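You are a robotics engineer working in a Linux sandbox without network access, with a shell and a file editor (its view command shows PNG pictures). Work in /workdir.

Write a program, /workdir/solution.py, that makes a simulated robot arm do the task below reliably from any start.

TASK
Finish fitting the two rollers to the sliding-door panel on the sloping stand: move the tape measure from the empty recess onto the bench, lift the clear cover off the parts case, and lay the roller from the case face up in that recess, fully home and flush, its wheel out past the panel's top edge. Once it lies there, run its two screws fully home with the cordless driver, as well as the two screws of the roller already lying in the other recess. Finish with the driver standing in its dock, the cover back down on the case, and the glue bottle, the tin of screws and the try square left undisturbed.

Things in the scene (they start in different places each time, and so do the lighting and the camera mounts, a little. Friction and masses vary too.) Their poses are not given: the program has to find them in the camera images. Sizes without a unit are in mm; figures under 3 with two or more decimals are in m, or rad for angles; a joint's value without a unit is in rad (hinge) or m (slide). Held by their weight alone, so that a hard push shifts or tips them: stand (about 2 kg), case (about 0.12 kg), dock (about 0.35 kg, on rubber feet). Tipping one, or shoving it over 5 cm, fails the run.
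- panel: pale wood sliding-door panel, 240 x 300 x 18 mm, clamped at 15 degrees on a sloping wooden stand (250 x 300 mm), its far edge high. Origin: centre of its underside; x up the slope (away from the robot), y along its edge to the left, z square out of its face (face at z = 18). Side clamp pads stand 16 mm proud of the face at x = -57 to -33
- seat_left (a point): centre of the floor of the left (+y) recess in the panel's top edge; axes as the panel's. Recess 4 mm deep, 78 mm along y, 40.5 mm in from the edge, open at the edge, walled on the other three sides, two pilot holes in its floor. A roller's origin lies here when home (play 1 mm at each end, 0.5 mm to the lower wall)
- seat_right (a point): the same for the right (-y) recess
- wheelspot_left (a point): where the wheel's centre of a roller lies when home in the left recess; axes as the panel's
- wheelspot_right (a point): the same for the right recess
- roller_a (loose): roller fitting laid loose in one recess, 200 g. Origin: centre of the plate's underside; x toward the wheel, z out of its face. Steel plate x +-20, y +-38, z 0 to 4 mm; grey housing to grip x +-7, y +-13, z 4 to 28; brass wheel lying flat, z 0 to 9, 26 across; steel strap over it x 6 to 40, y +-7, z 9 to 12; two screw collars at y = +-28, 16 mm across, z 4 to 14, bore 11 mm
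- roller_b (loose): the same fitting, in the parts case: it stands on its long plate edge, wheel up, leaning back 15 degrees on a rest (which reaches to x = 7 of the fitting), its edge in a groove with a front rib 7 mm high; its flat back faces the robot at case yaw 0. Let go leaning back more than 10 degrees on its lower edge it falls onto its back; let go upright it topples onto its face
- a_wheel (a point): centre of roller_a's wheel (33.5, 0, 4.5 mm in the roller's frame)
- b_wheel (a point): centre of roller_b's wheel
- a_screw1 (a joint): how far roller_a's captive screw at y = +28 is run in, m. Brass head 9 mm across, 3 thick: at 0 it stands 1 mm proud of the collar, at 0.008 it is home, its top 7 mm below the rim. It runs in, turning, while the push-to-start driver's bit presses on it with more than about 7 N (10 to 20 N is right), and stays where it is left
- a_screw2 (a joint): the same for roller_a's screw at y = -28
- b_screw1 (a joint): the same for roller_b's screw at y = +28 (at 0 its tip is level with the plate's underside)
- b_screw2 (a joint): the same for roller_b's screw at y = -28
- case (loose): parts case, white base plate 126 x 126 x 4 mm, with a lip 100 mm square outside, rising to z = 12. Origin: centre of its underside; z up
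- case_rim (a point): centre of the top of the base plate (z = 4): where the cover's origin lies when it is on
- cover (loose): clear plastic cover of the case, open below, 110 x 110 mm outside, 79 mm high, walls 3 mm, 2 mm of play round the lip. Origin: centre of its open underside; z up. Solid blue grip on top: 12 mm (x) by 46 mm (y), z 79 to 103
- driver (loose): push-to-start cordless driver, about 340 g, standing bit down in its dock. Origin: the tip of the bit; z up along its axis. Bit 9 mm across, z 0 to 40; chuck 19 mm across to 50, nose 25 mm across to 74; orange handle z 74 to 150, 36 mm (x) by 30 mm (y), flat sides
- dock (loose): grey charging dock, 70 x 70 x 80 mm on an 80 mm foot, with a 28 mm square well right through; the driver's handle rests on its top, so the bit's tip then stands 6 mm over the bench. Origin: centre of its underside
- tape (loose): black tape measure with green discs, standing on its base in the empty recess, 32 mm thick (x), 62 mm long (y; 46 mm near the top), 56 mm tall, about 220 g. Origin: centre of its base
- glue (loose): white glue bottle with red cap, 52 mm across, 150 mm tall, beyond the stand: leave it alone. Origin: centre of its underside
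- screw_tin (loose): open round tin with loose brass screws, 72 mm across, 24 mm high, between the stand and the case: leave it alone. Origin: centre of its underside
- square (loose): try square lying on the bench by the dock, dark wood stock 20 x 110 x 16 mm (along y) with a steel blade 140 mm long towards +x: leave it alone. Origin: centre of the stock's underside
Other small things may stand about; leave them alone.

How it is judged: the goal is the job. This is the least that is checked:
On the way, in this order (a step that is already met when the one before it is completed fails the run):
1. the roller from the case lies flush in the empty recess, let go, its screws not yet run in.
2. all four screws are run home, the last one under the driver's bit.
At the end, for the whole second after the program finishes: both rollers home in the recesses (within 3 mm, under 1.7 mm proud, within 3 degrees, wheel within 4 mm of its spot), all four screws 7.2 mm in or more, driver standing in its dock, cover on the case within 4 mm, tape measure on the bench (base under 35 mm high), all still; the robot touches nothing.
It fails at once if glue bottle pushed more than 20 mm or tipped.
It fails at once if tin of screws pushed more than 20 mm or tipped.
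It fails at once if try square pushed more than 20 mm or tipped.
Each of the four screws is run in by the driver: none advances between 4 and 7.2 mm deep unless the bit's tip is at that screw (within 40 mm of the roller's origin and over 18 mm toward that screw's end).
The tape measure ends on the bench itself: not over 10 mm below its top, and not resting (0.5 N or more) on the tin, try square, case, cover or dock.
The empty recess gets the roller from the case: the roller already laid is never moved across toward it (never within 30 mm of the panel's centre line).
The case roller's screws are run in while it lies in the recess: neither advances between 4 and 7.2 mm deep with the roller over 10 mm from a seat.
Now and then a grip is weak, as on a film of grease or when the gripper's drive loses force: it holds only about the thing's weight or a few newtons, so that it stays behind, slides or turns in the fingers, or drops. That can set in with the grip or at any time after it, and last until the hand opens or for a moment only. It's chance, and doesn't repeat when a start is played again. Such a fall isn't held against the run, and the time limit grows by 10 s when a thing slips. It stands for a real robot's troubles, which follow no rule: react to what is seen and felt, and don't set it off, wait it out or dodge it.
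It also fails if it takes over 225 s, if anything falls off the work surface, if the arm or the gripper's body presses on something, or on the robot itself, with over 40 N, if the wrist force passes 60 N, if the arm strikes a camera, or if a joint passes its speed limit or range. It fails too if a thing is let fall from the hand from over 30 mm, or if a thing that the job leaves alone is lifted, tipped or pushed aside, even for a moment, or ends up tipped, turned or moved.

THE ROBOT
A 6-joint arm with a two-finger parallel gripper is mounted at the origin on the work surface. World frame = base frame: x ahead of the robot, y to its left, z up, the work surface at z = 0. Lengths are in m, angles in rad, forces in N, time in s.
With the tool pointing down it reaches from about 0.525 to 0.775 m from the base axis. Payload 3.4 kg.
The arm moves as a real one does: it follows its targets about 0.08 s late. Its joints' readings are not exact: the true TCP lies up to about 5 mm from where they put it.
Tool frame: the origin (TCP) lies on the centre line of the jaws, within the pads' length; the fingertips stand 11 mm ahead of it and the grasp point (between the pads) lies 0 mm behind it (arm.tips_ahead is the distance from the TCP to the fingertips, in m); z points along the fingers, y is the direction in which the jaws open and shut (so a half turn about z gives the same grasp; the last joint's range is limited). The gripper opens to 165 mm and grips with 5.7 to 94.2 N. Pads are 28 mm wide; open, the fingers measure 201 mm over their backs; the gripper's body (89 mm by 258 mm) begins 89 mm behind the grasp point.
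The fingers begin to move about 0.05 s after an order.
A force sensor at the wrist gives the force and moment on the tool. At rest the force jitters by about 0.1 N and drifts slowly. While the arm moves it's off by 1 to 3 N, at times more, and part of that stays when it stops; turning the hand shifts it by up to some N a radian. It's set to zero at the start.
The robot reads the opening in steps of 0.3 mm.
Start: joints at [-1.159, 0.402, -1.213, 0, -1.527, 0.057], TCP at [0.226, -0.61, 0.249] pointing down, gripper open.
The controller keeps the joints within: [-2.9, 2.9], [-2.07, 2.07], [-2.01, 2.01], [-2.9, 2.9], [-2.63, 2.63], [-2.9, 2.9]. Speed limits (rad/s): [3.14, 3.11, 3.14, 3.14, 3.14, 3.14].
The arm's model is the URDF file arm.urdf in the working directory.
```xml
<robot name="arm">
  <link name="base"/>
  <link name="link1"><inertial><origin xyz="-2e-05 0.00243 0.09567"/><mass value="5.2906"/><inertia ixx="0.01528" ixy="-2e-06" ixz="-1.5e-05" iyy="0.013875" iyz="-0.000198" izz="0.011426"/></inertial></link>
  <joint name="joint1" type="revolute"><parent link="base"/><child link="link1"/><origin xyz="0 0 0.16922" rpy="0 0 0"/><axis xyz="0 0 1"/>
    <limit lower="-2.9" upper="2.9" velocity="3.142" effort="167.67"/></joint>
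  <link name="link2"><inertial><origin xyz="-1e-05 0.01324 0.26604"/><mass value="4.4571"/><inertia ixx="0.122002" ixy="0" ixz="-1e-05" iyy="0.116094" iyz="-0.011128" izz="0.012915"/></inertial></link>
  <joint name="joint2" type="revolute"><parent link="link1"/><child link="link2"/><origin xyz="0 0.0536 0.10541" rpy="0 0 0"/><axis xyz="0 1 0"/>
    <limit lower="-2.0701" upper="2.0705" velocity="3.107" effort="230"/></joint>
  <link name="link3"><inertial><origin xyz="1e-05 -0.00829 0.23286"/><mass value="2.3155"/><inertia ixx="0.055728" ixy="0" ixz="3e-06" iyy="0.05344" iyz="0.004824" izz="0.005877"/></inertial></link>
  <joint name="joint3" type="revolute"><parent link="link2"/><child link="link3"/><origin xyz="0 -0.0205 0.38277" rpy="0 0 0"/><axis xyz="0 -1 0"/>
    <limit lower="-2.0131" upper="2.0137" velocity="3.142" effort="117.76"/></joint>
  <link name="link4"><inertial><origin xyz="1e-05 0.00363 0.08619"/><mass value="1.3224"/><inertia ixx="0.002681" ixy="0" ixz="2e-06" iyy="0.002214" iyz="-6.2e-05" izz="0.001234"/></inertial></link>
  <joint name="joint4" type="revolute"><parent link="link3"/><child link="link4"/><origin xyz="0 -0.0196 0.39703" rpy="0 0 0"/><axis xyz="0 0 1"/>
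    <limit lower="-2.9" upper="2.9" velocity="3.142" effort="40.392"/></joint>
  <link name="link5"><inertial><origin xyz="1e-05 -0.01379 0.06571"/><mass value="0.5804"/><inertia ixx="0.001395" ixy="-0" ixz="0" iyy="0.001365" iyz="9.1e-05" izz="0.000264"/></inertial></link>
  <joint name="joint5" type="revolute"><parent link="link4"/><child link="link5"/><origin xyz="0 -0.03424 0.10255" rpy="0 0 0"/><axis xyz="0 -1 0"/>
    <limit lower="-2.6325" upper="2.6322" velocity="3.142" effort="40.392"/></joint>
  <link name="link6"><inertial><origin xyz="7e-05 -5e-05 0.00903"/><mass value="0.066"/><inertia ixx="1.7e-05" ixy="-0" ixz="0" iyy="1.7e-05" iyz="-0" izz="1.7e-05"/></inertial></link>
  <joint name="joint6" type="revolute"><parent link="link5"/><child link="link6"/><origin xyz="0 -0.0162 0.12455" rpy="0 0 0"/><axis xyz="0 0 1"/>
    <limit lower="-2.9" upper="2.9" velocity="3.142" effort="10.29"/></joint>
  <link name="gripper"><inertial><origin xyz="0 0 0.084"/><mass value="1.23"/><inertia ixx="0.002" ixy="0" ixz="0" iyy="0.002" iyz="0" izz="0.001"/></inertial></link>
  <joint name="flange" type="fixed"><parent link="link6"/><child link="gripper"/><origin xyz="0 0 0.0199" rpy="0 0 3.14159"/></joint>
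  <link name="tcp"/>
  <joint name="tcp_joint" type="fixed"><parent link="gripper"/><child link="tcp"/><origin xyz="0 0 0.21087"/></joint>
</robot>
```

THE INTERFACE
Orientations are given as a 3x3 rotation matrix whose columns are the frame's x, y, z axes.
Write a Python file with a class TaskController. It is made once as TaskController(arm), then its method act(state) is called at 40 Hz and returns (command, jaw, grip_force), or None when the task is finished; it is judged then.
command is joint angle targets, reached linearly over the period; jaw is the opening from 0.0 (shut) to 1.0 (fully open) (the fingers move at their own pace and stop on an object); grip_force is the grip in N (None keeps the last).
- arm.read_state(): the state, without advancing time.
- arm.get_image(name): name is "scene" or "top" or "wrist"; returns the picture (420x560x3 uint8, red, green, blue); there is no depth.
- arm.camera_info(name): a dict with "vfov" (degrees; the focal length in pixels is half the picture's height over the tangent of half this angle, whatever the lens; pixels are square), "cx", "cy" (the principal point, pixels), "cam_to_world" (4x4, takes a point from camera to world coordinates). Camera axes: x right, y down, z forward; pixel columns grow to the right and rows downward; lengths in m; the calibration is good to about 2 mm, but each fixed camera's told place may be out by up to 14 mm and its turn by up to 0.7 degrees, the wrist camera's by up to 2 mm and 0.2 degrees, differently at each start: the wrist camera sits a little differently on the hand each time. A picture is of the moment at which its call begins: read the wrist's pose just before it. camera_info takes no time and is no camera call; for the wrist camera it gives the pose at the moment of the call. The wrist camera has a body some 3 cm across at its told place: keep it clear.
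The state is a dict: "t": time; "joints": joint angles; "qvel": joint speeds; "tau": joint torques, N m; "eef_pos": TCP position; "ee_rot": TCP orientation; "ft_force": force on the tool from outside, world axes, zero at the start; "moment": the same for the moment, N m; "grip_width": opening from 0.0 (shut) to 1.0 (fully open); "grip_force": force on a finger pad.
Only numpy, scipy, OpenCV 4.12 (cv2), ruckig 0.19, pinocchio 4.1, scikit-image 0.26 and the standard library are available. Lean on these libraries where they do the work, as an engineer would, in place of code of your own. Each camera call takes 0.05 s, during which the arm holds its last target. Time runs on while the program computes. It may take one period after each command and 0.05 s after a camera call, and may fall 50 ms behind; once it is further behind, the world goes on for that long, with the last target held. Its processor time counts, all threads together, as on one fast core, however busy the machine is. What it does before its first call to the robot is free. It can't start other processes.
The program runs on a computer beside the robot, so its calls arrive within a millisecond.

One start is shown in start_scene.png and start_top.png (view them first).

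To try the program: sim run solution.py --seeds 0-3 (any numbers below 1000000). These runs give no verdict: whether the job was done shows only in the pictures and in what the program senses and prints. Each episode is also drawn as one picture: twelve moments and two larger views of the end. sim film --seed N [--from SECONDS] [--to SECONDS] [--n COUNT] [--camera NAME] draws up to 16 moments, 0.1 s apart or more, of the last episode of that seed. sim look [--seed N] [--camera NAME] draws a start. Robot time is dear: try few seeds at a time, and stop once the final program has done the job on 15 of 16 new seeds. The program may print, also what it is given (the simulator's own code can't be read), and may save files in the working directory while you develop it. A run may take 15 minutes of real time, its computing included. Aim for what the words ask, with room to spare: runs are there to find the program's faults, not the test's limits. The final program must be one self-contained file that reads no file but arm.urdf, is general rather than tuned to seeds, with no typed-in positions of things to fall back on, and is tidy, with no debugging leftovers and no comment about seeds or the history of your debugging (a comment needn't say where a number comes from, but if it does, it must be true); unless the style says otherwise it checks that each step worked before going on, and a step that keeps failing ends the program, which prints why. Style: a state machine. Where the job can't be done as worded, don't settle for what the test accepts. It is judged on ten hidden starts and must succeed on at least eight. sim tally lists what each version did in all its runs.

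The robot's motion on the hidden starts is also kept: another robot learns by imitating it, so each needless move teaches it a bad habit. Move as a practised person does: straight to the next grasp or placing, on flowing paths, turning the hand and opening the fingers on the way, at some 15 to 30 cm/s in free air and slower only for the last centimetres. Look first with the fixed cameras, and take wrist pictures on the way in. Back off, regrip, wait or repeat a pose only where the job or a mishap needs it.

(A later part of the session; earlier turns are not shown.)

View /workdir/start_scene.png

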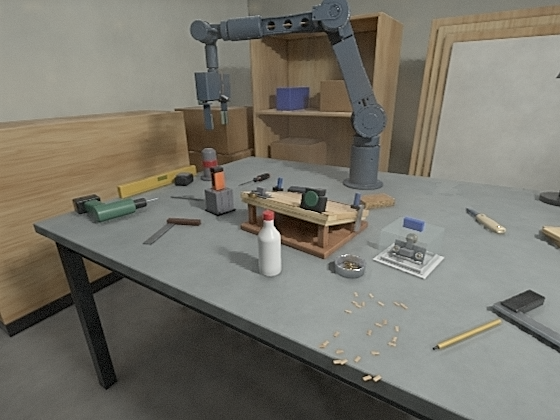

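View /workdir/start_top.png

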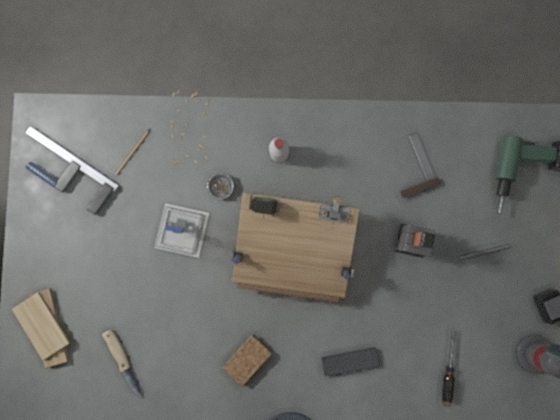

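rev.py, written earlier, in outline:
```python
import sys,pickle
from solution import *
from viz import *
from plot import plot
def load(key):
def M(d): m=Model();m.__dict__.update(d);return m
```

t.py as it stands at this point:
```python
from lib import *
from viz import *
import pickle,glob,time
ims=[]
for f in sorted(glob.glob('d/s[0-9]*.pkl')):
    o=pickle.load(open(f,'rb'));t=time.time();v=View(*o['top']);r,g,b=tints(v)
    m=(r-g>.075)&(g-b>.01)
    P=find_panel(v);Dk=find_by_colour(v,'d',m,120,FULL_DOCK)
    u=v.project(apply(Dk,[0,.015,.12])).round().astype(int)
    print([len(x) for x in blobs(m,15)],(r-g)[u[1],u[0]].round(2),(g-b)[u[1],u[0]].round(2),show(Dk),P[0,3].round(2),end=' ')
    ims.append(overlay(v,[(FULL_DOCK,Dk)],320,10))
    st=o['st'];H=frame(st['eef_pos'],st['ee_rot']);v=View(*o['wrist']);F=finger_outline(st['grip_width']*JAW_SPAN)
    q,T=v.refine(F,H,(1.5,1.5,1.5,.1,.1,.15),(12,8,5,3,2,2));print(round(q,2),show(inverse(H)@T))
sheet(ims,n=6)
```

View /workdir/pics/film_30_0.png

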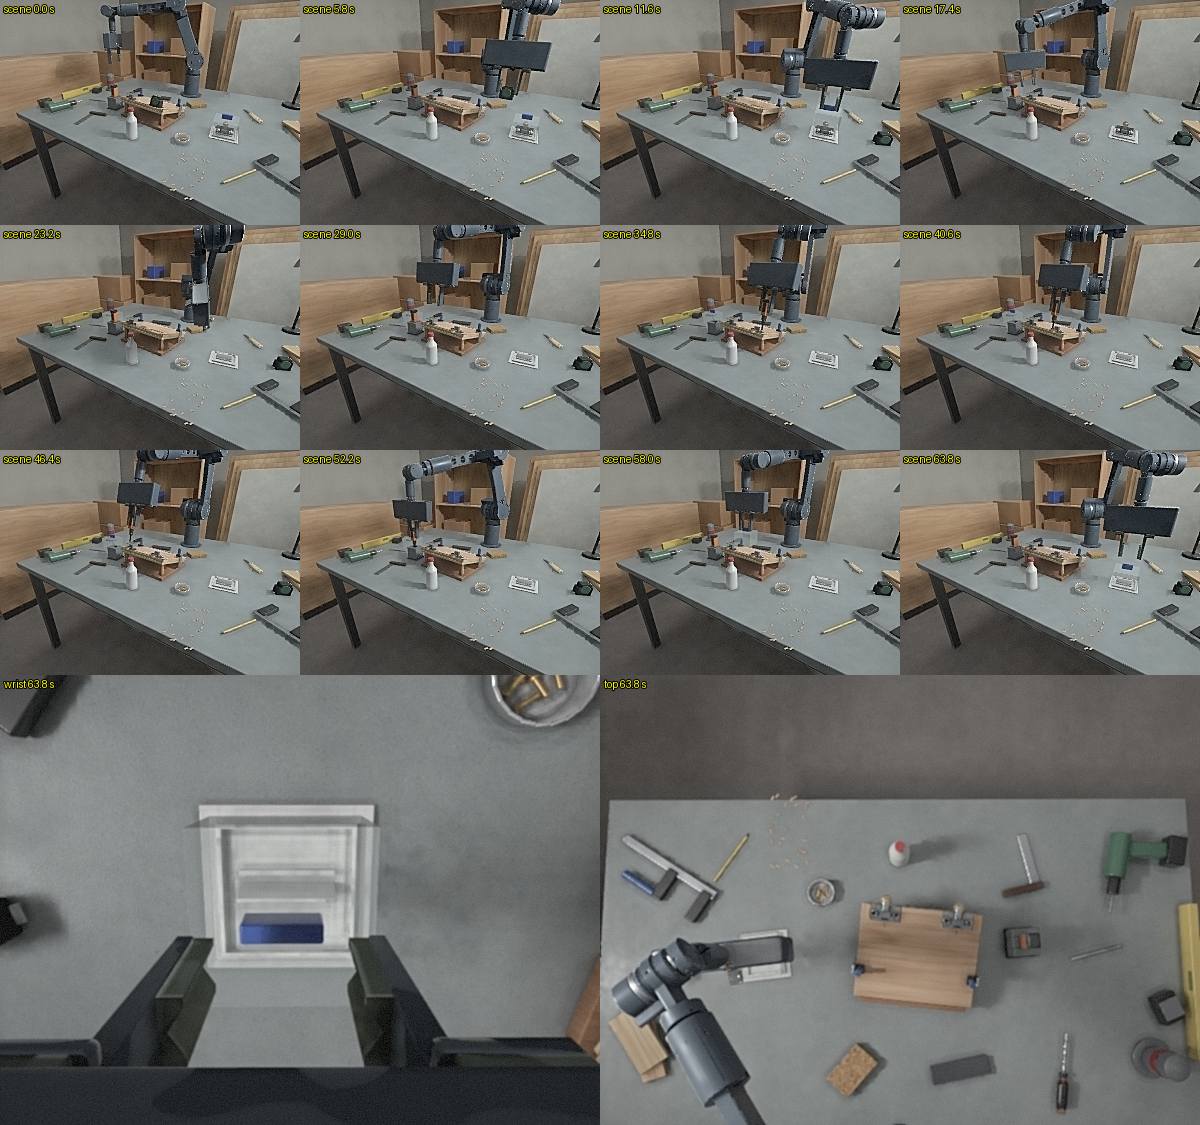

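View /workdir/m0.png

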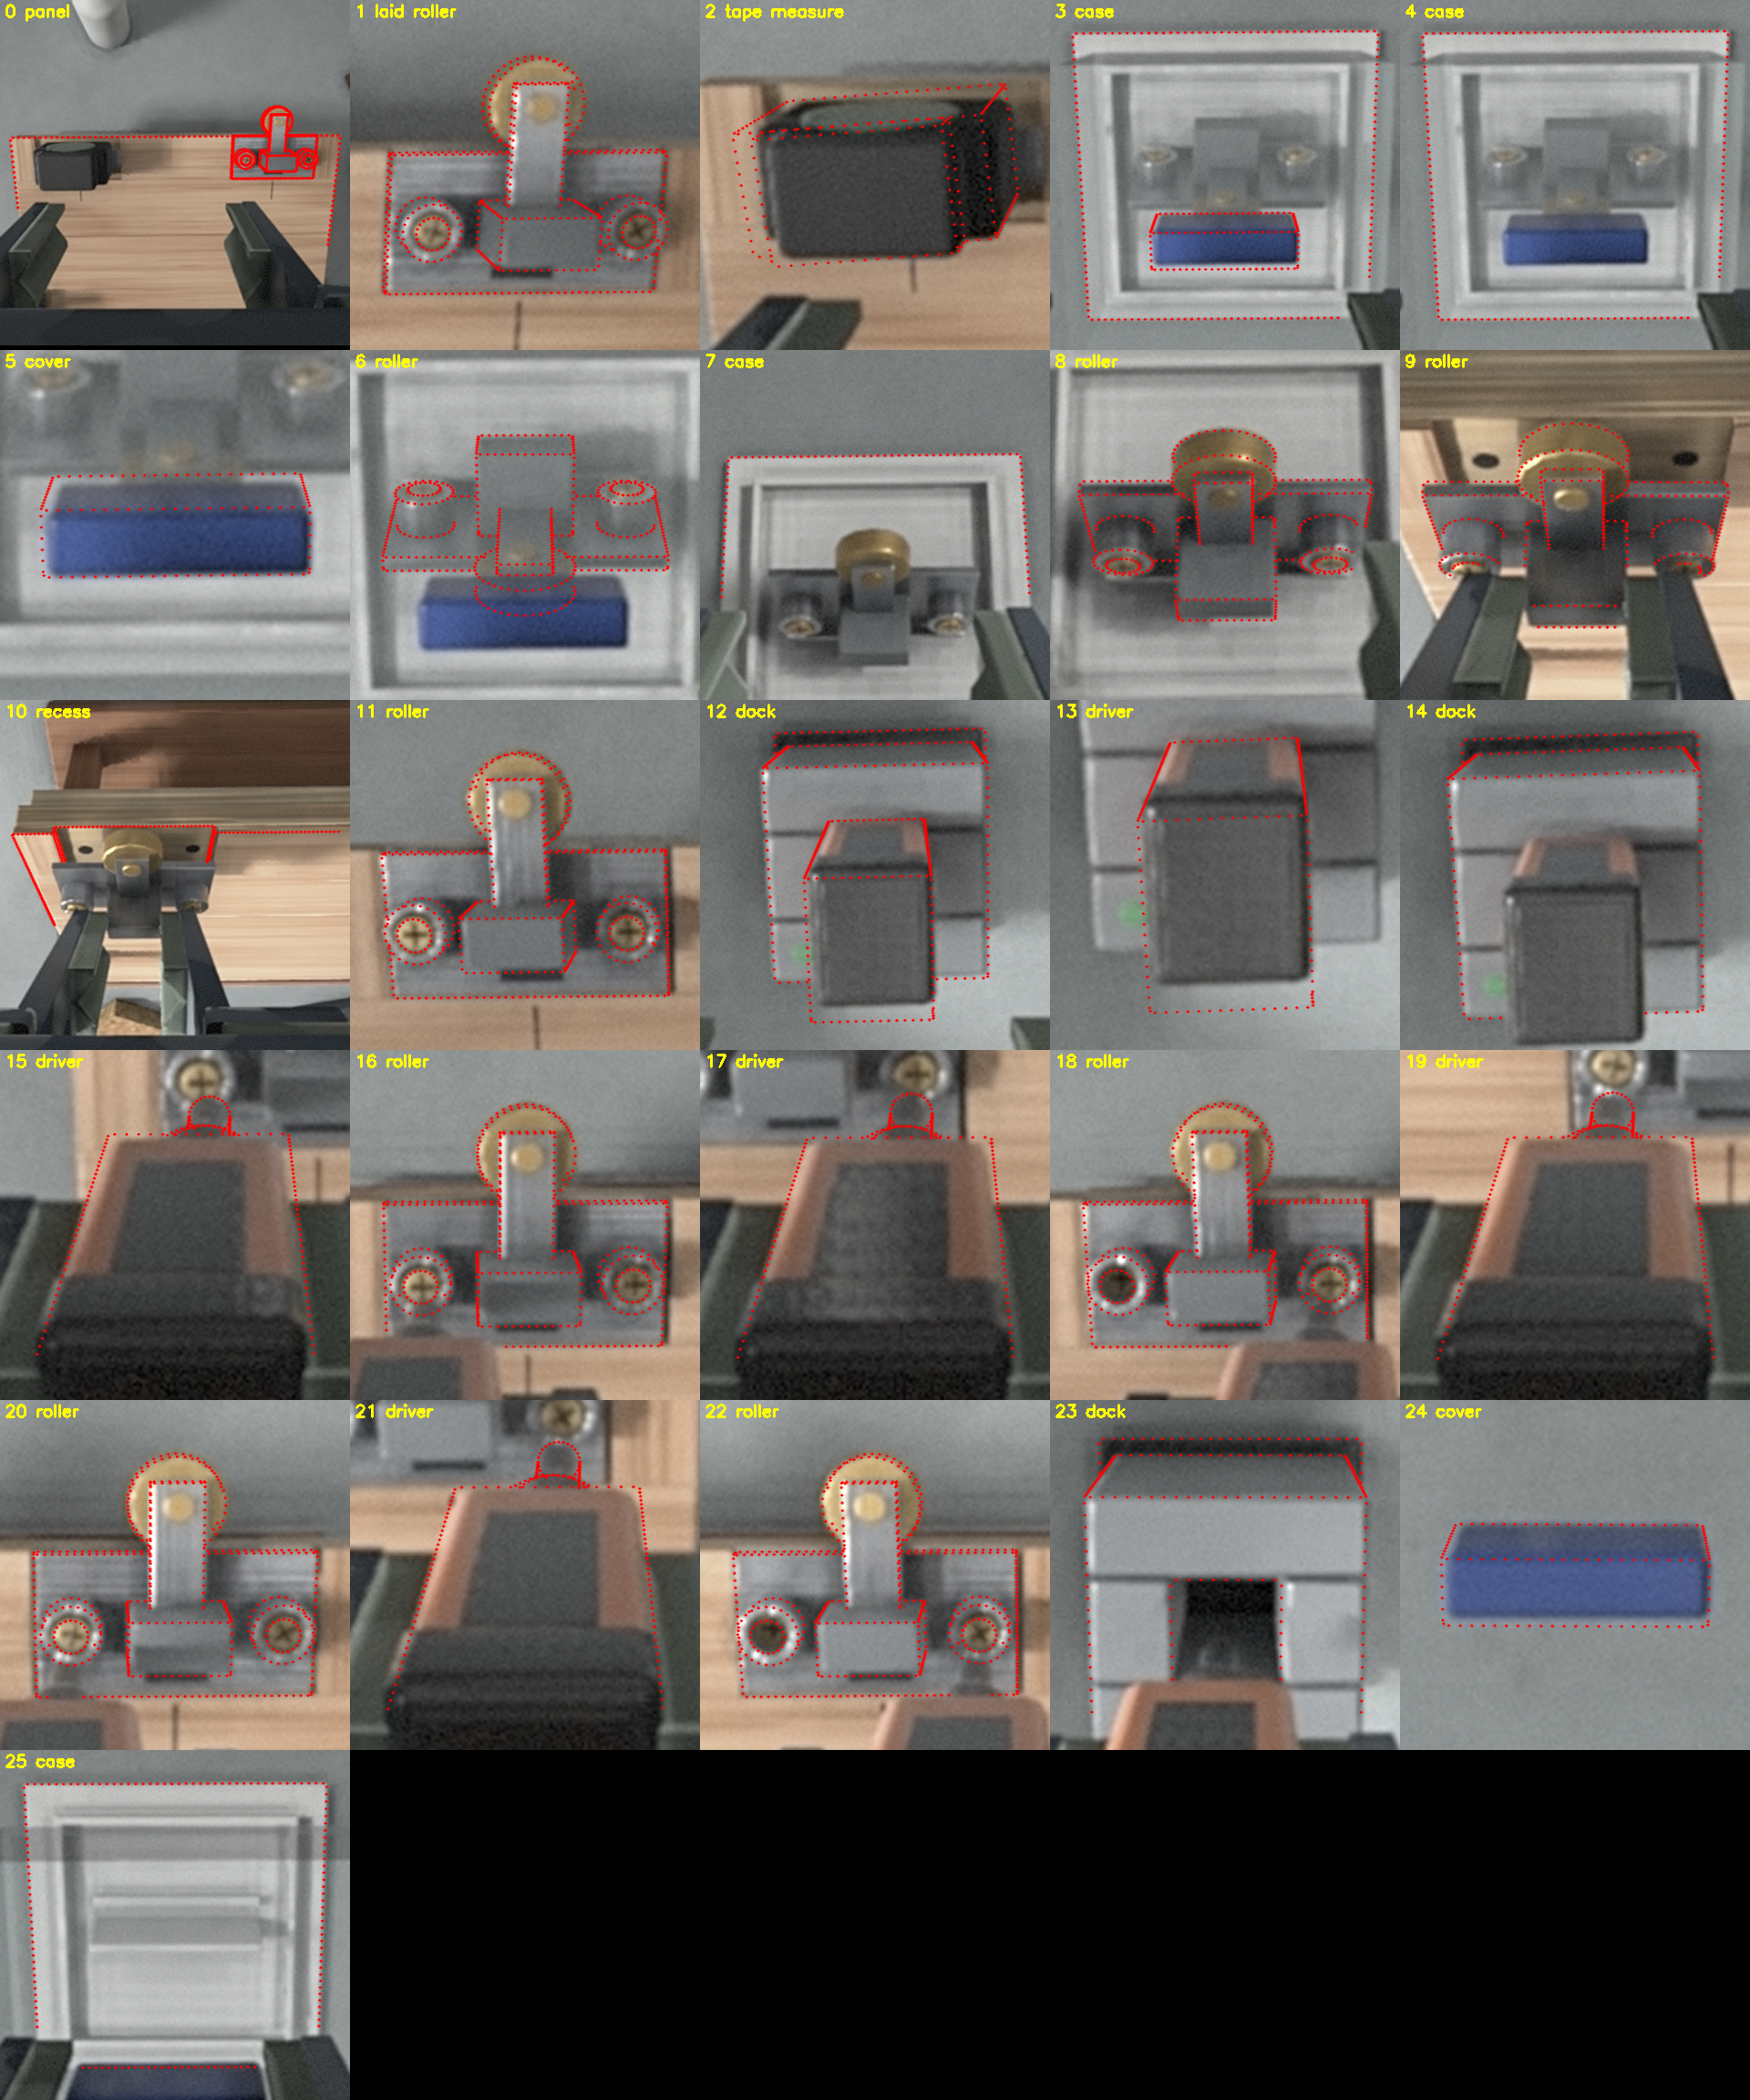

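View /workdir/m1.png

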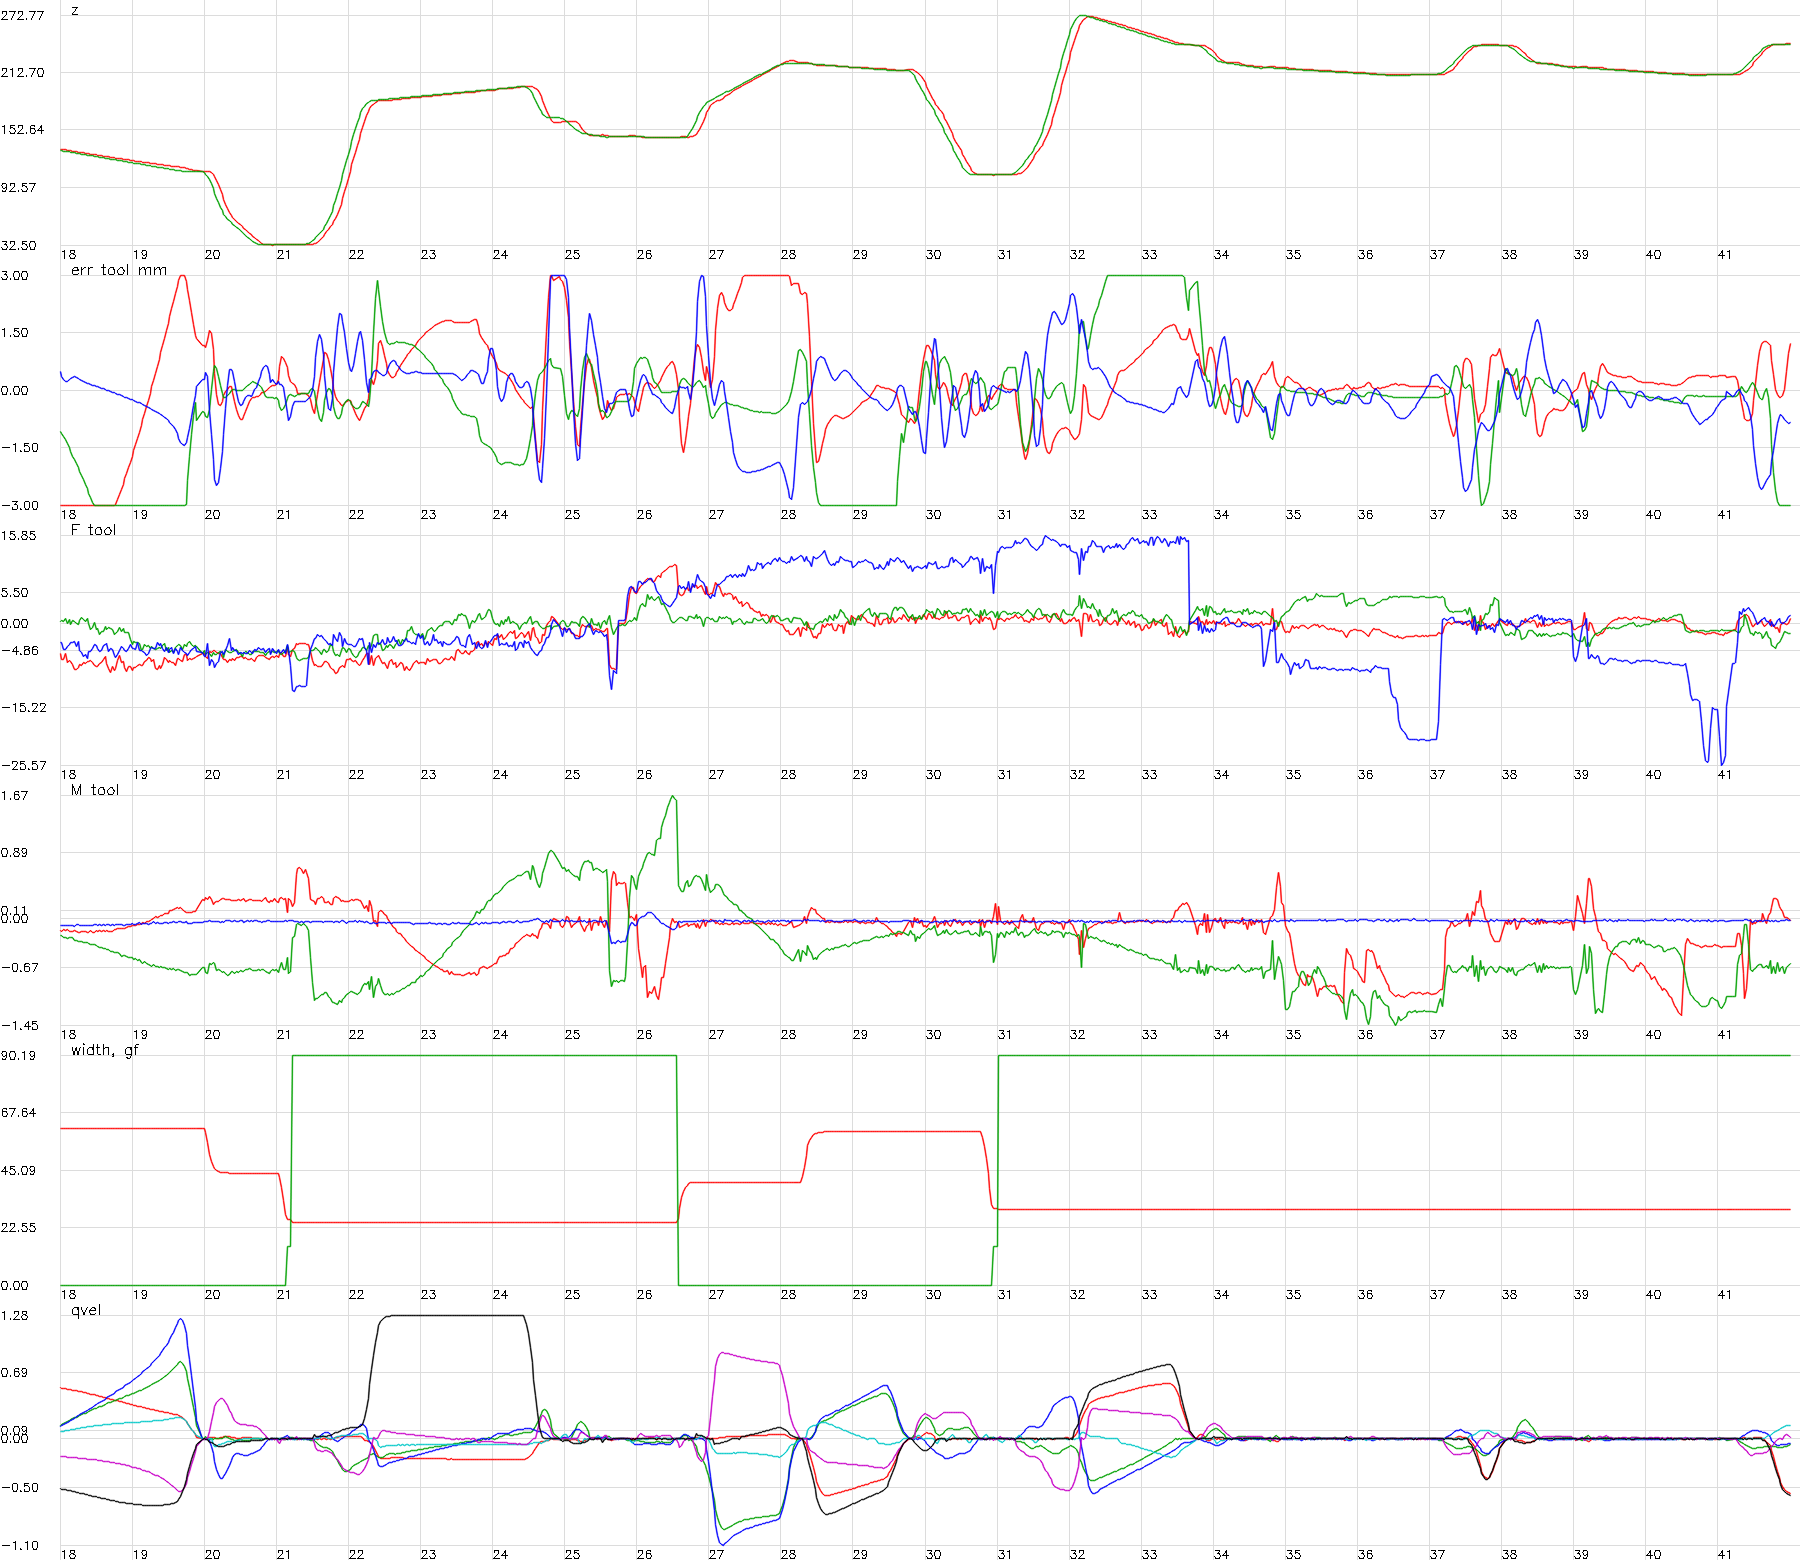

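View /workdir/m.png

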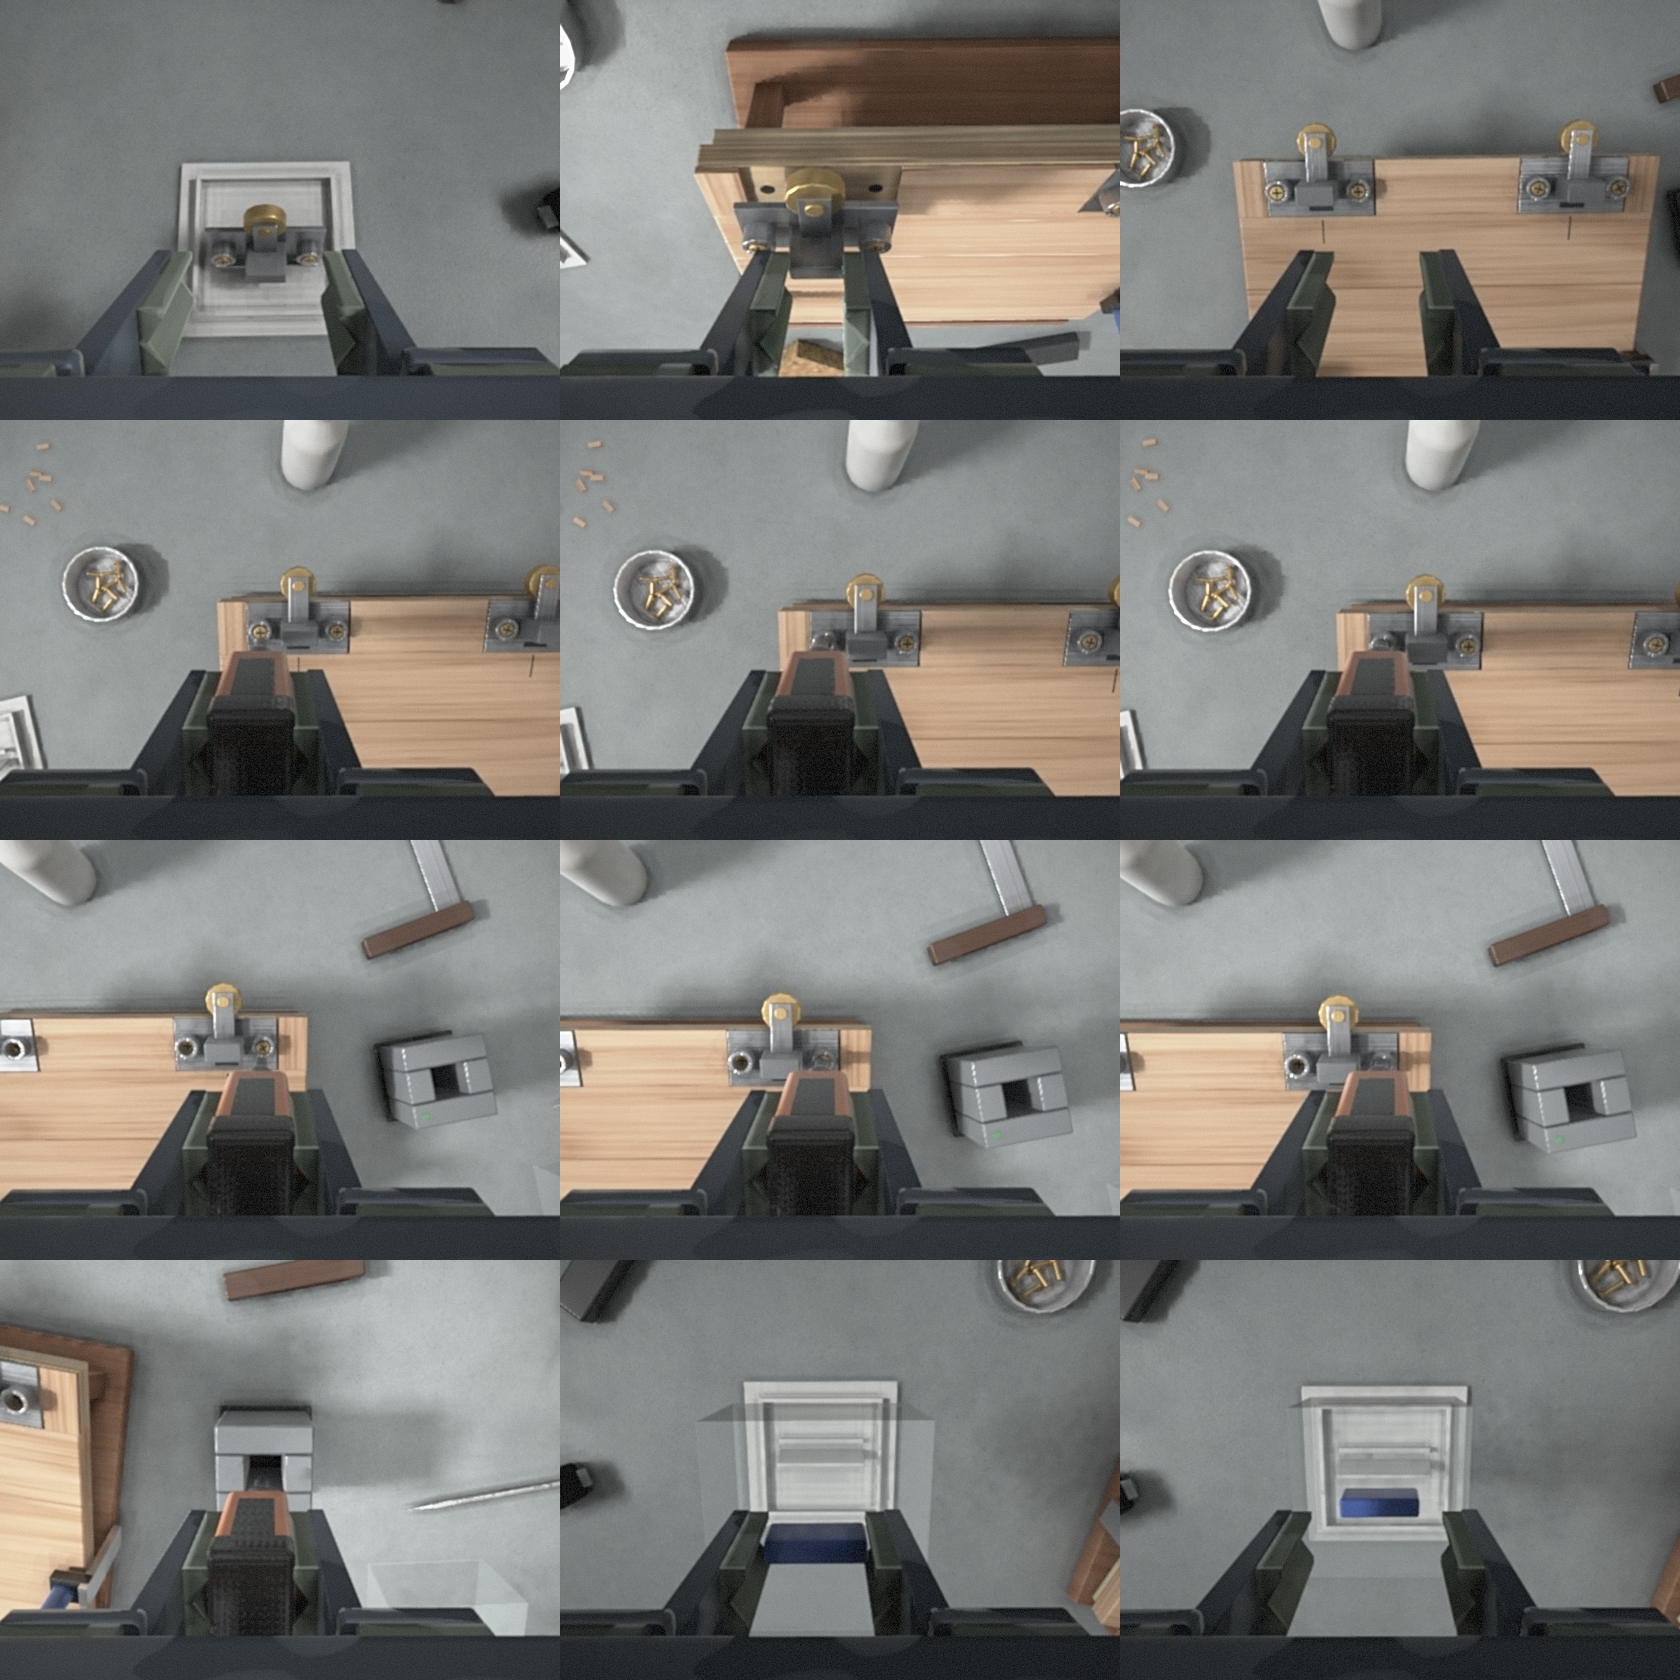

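```bash
cd /workdir; cat dev.py > ident.py; cat >> ident.py <<'E'
_B2=TaskController
class TaskController(_B2):
    def take_tape(s):
        r=s.robot; s.key+='b'; r.open_to(160)
        yield from r.move(s.seat(-s.side)@offset(0,s.side*30,110)@FROM_ABOVE)
        q0=r.q.copy()
        for j in range(6):
            for n,d in enumerate((-15,0,-3,-6,-15,-12,0)):
                a=r.q.copy(); b=q0.copy(); b[j]+=d*1e-3*(2 if j==5 else 1)
                for i in range(8): r.q=a+(b-a)*(i+1)/8; yield
                yield from r.wait(.2)
                if n: r.look()
E
time sim run ident.py --seeds 1; cat > t.py <<'E'
from rev import *
views,fits,tr,msgs=load('504470b');K=Kinematics()
P=fits[0][4][1];Mo=M(fits[0][2]);V=views[3:]
for j in range(6):
    v0=mkview(V[6*j]);g0=cv2.cvtColor(v0.image,cv2.COLOR_RGB2GRAY);R=fits[1][4][1]
    X=apply(R,np.array([[0,28,14],[0,-28,14],[33,0,12],[20,38,4],[-20,-38,4],[20,-38,4],[-20,38,4]])*MM);p0=v0.project(X)
    q=V[6*j][4]['joints'];dq=np.eye(6)[j]*1e-3;w=mkview(V[6*j]);w.pose=K.forward(q+dq)@inverse(K.forward(q))@w.pose;Jp=(w.project(X)-p0).ravel()
    for x in V[6*j:6*j+6]:
        v=mkview(x);p=cv2.calcOpticalFlowPyrLK(g0,cv2.cvtColor(v.image,cv2.COLOR_RGB2GRAY),p0.astype('f4'),None)[0]
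        e=(p-v.project(X)).ravel();k=e@Jp/(Jp@Jp);s=x[4]
        print(j,'dq',((s['joints']-q)*1e3).round(1),'true-read %.2f'%k,'res %.2f'%(e-k*Jp).std(),'tau',((s['tau']-K.gravity(s['joints']))/Servo.FRICTION).round(1),K.gravity(q)[j].round(2))
views,fits,tr,msgs=load('531871');b=Bench(mkview(views[0]));cv2.imwrite('m1.png',cv2.resize((b.clutter>0).astype('u1')[::-1,::-1]*255,None,fx=3,fy=3))
E
python3 t.py; python3 rev.py 531871 f 9 10 15 16 2 13 >/dev/null
```

View /workdir/m.png

View /workdir/m1.png

```text
seed 1: ran (23.45 s)
  peaks (forces smoothed over 0.04 s; joint_speed as a share of its limit): {'wrist_N': 1.87, 'joint_speed': 0.19}
  printed:
    key 504470
       0.0 s  survey
       2.9 s  take_tape
seed 1 drawn, picture: /workdir/pics/film_31_1.png
1 run
0 dq [0. 0. 0. 0. 0. 0.] true-read 0.00 res 0.00 tau [ 1.   0.7  1.1 -0.7  1.1  0.7] -0.0
0 dq [-3.  0.  0. -0. -0.  0.] true-read -0.08 res 0.12 tau [-0.7  0.7  1.  -0.6  1.1  0.7] -0.0
0 dq [-5.2  0.   0.  -0.  -0.   0. ] true-read -0.08 res 0.21 tau [-1.1  0.7  1.  -0.6  1.1  0.7] -0.0
0 dq [-14.  -0.   0.   0.   0.  -0.] true-read -0.20 res 0.17 tau [-1.1  0.7  1.  -0.6  1.1  0.7] -0.0
0 dq [-11.3   0.    0.    0.    0.   -0. ] true-read -0.16 res 0.17 tau [ 0.6  0.7  1.  -0.6  1.1  0.7] -0.0
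0 dq [0.2 0.  0.  0.  0.  0. ] true-read 0.02 res 0.07 tau [ 0.9  0.7  1.  -0.6  1.1  0.7] -0.0
1 dq [0. 0. 0. 0. 0. 0.] true-read -0.00 res 0.00 tau [-0.7  0.5  0.5 -0.6  1.1  0.7] -20.37
1 dq [-0.  -2.2 -0.1  0.  -0.  -0. ] true-read -0.16 res 0.20 tau [-0.6 -0.8  0.5 -0.6  1.1  0.7] -20.37
1 dq [-0.  -5.1 -0.1  0.  -0.  -0. ] true-read -0.40 res 0.18 tau [-0.6 -1.1  0.5 -0.6  1.1  0.7] -20.37
1 dq [ -0.  -13.9  -0.1   0.   -0.   -0. ] true-read -0.41 res 0.31 tau [-0.6 -1.1  0.5 -0.6  1.1  0.7] -20.37
1 dq [ -0.  -11.8  -0.1   0.   -0.    0. ] true-read -0.23 res 0.27 tau [-0.7  0.5  0.5 -0.6  1.1  0.7] -20.37
1 dq [-0.  -0.1 -0.   0.  -0.   0. ] true-read 0.03 res 0.03 tau [-0.7  1.   0.5 -0.6  1.1  0.7] -20.37
2 dq [0. 0. 0. 0. 0. 0.] true-read -0.00 res 0.00 tau [-0.6 -0.  -0.8 -0.6  1.1  0.7] 21.14
2 dq [ 0.  -0.  -2.7  0.   0.   0. ] true-read -0.03 res 0.11 tau [-0.7  0.1 -0.1 -0.6  1.1  0.7] 21.14
2 dq [ 0.  -0.  -5.6 -0.   0.  -0. ] true-read -0.02 res 0.08 tau [-0.6  0.1 -0.3 -0.6  1.1  0.7] 21.14
2 dq [  0.   -0.  -14.2  -0.    0.   -0. ] true-read -0.16 res 0.20 tau [-0.7  0.1 -1.1 -0.6  1.1  0.7] 21.14
2 dq [  0.   -0.  -11.8  -0.    0.   -0. ] true-read -0.03 res 0.11 tau [-0.7  0.1 -0.2 -0.6  1.1  0.7] 21.14
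2 dq [ 0.  -0.   0.2 -0.   0.   0. ] true-read -0.26 res 0.27 tau [-0.7  0.1 -0.4 -0.6  1.1  0.7] 21.14
3 dq [0. 0. 0. 0. 0. 0.] true-read -0.00 res 0.00 tau [-1.2  0.   0.1 -1.2  1.1  0.7] -0.9
3 dq [ 0.6 -0.   0.  -4.6  0.  -0. ] true-read -0.02 res 0.16 tau [-0.3  0.1 -0.2  0.6  1.1  0.7] -0.9
3 dq [ 0.1  0.  -0.  -7.9  0.   0. ] true-read -0.04 res 0.19 tau [ 0.5  0.1 -0.1  1.   1.1  0.7] -0.9
3 dq [  0.1  -0.   -0.  -16.7  -0.   -0. ] true-read -0.02 res 0.11 tau [ 0.4  0.1 -0.1  0.7  1.1  0.7] -0.9
3 dq [  0.1   0.    0.  -13.1   0.    0. ] true-read 0.02 res 0.19 tau [-0.4  0.1  0.  -1.3  1.1  0.7] -0.9
3 dq [ 0.7  0.   0.  -1.6  0.   0. ] true-read 0.10 res 0.11 tau [-0.9  0.1 -0.1 -0.4  1.1  0.7] -0.9
4 dq [0. 0. 0. 0. 0. 0.] true-read -0.00 res 0.00 tau [-1.   1.2  1.   0.1 -1.2  0.7] 0.84
4 dq [-0.   1.8  2.  -0.  -3.4  0. ] true-read 0.09 res 0.09 tau [-1.  -1.1 -0.9  0.1  0.4  0.7] 0.84
4 dq [-0.   1.   1.4  0.  -6.9 -0. ] true-read -0.21 res 0.12 tau [-1.   0.6  0.2  0.1  1.3  0.7] 0.84
4 dq [  0.    1.    1.2   0.  -15.9  -0. ] true-read -0.13 res 0.15 tau [-1.   0.5  1.1  0.1  1.3  0.7] 0.84
4 dq [ -0.    1.    0.7  -0.  -12.6   0. ] true-read -0.16 res 0.09 tau [-1.  -0.4  1.1  0.1  0.   0.7] 0.84
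4 dq [-0.   1.   1.9  0.  -1.2 -0. ] true-read -0.13 res 0.10 tau [-1.   0.8 -0.8  0.1  0.8  0.7] 0.84
5 dq [0. 0. 0. 0. 0. 0.] true-read 0.00 res 0.00 tau [-1.   1.1  0.   0.1  1.1  1. ] -0.0
5 dq [-0.   0.  -0.  -0.  -0.  -5.4] true-read 1.00 res 0.10 tau [-1.   1.1 -0.   0.   1.1 -0.6] -0.0
5 dq [ -0.    0.   -0.    0.   -0.  -11.5] true-read 1.37 res 0.12 tau [-1.   1.2  0.   0.1  1.1 -1. ] -0.0
5 dq [  0.    0.   -0.    0.   -0.  -29.5] true-read 0.53 res 0.17 tau [-1.   1.1  0.   0.   1.1 -0.9] -0.0
5 dq [  0.   0.   0.   0.  -0. -24.] true-read -0.21 res 0.15 tau [-1.   1.1  0.   0.1  1.1  0.3] -0.0
5 dq [ 0.  0.  0. -0. -0. -0.] true-read 0.06 res 0.02 tau [-1.   1.1  0.   0.1  1.1  1. ] -0.0

real	1m48.167s
user	0m0.078s
sys	0m0.011s
```

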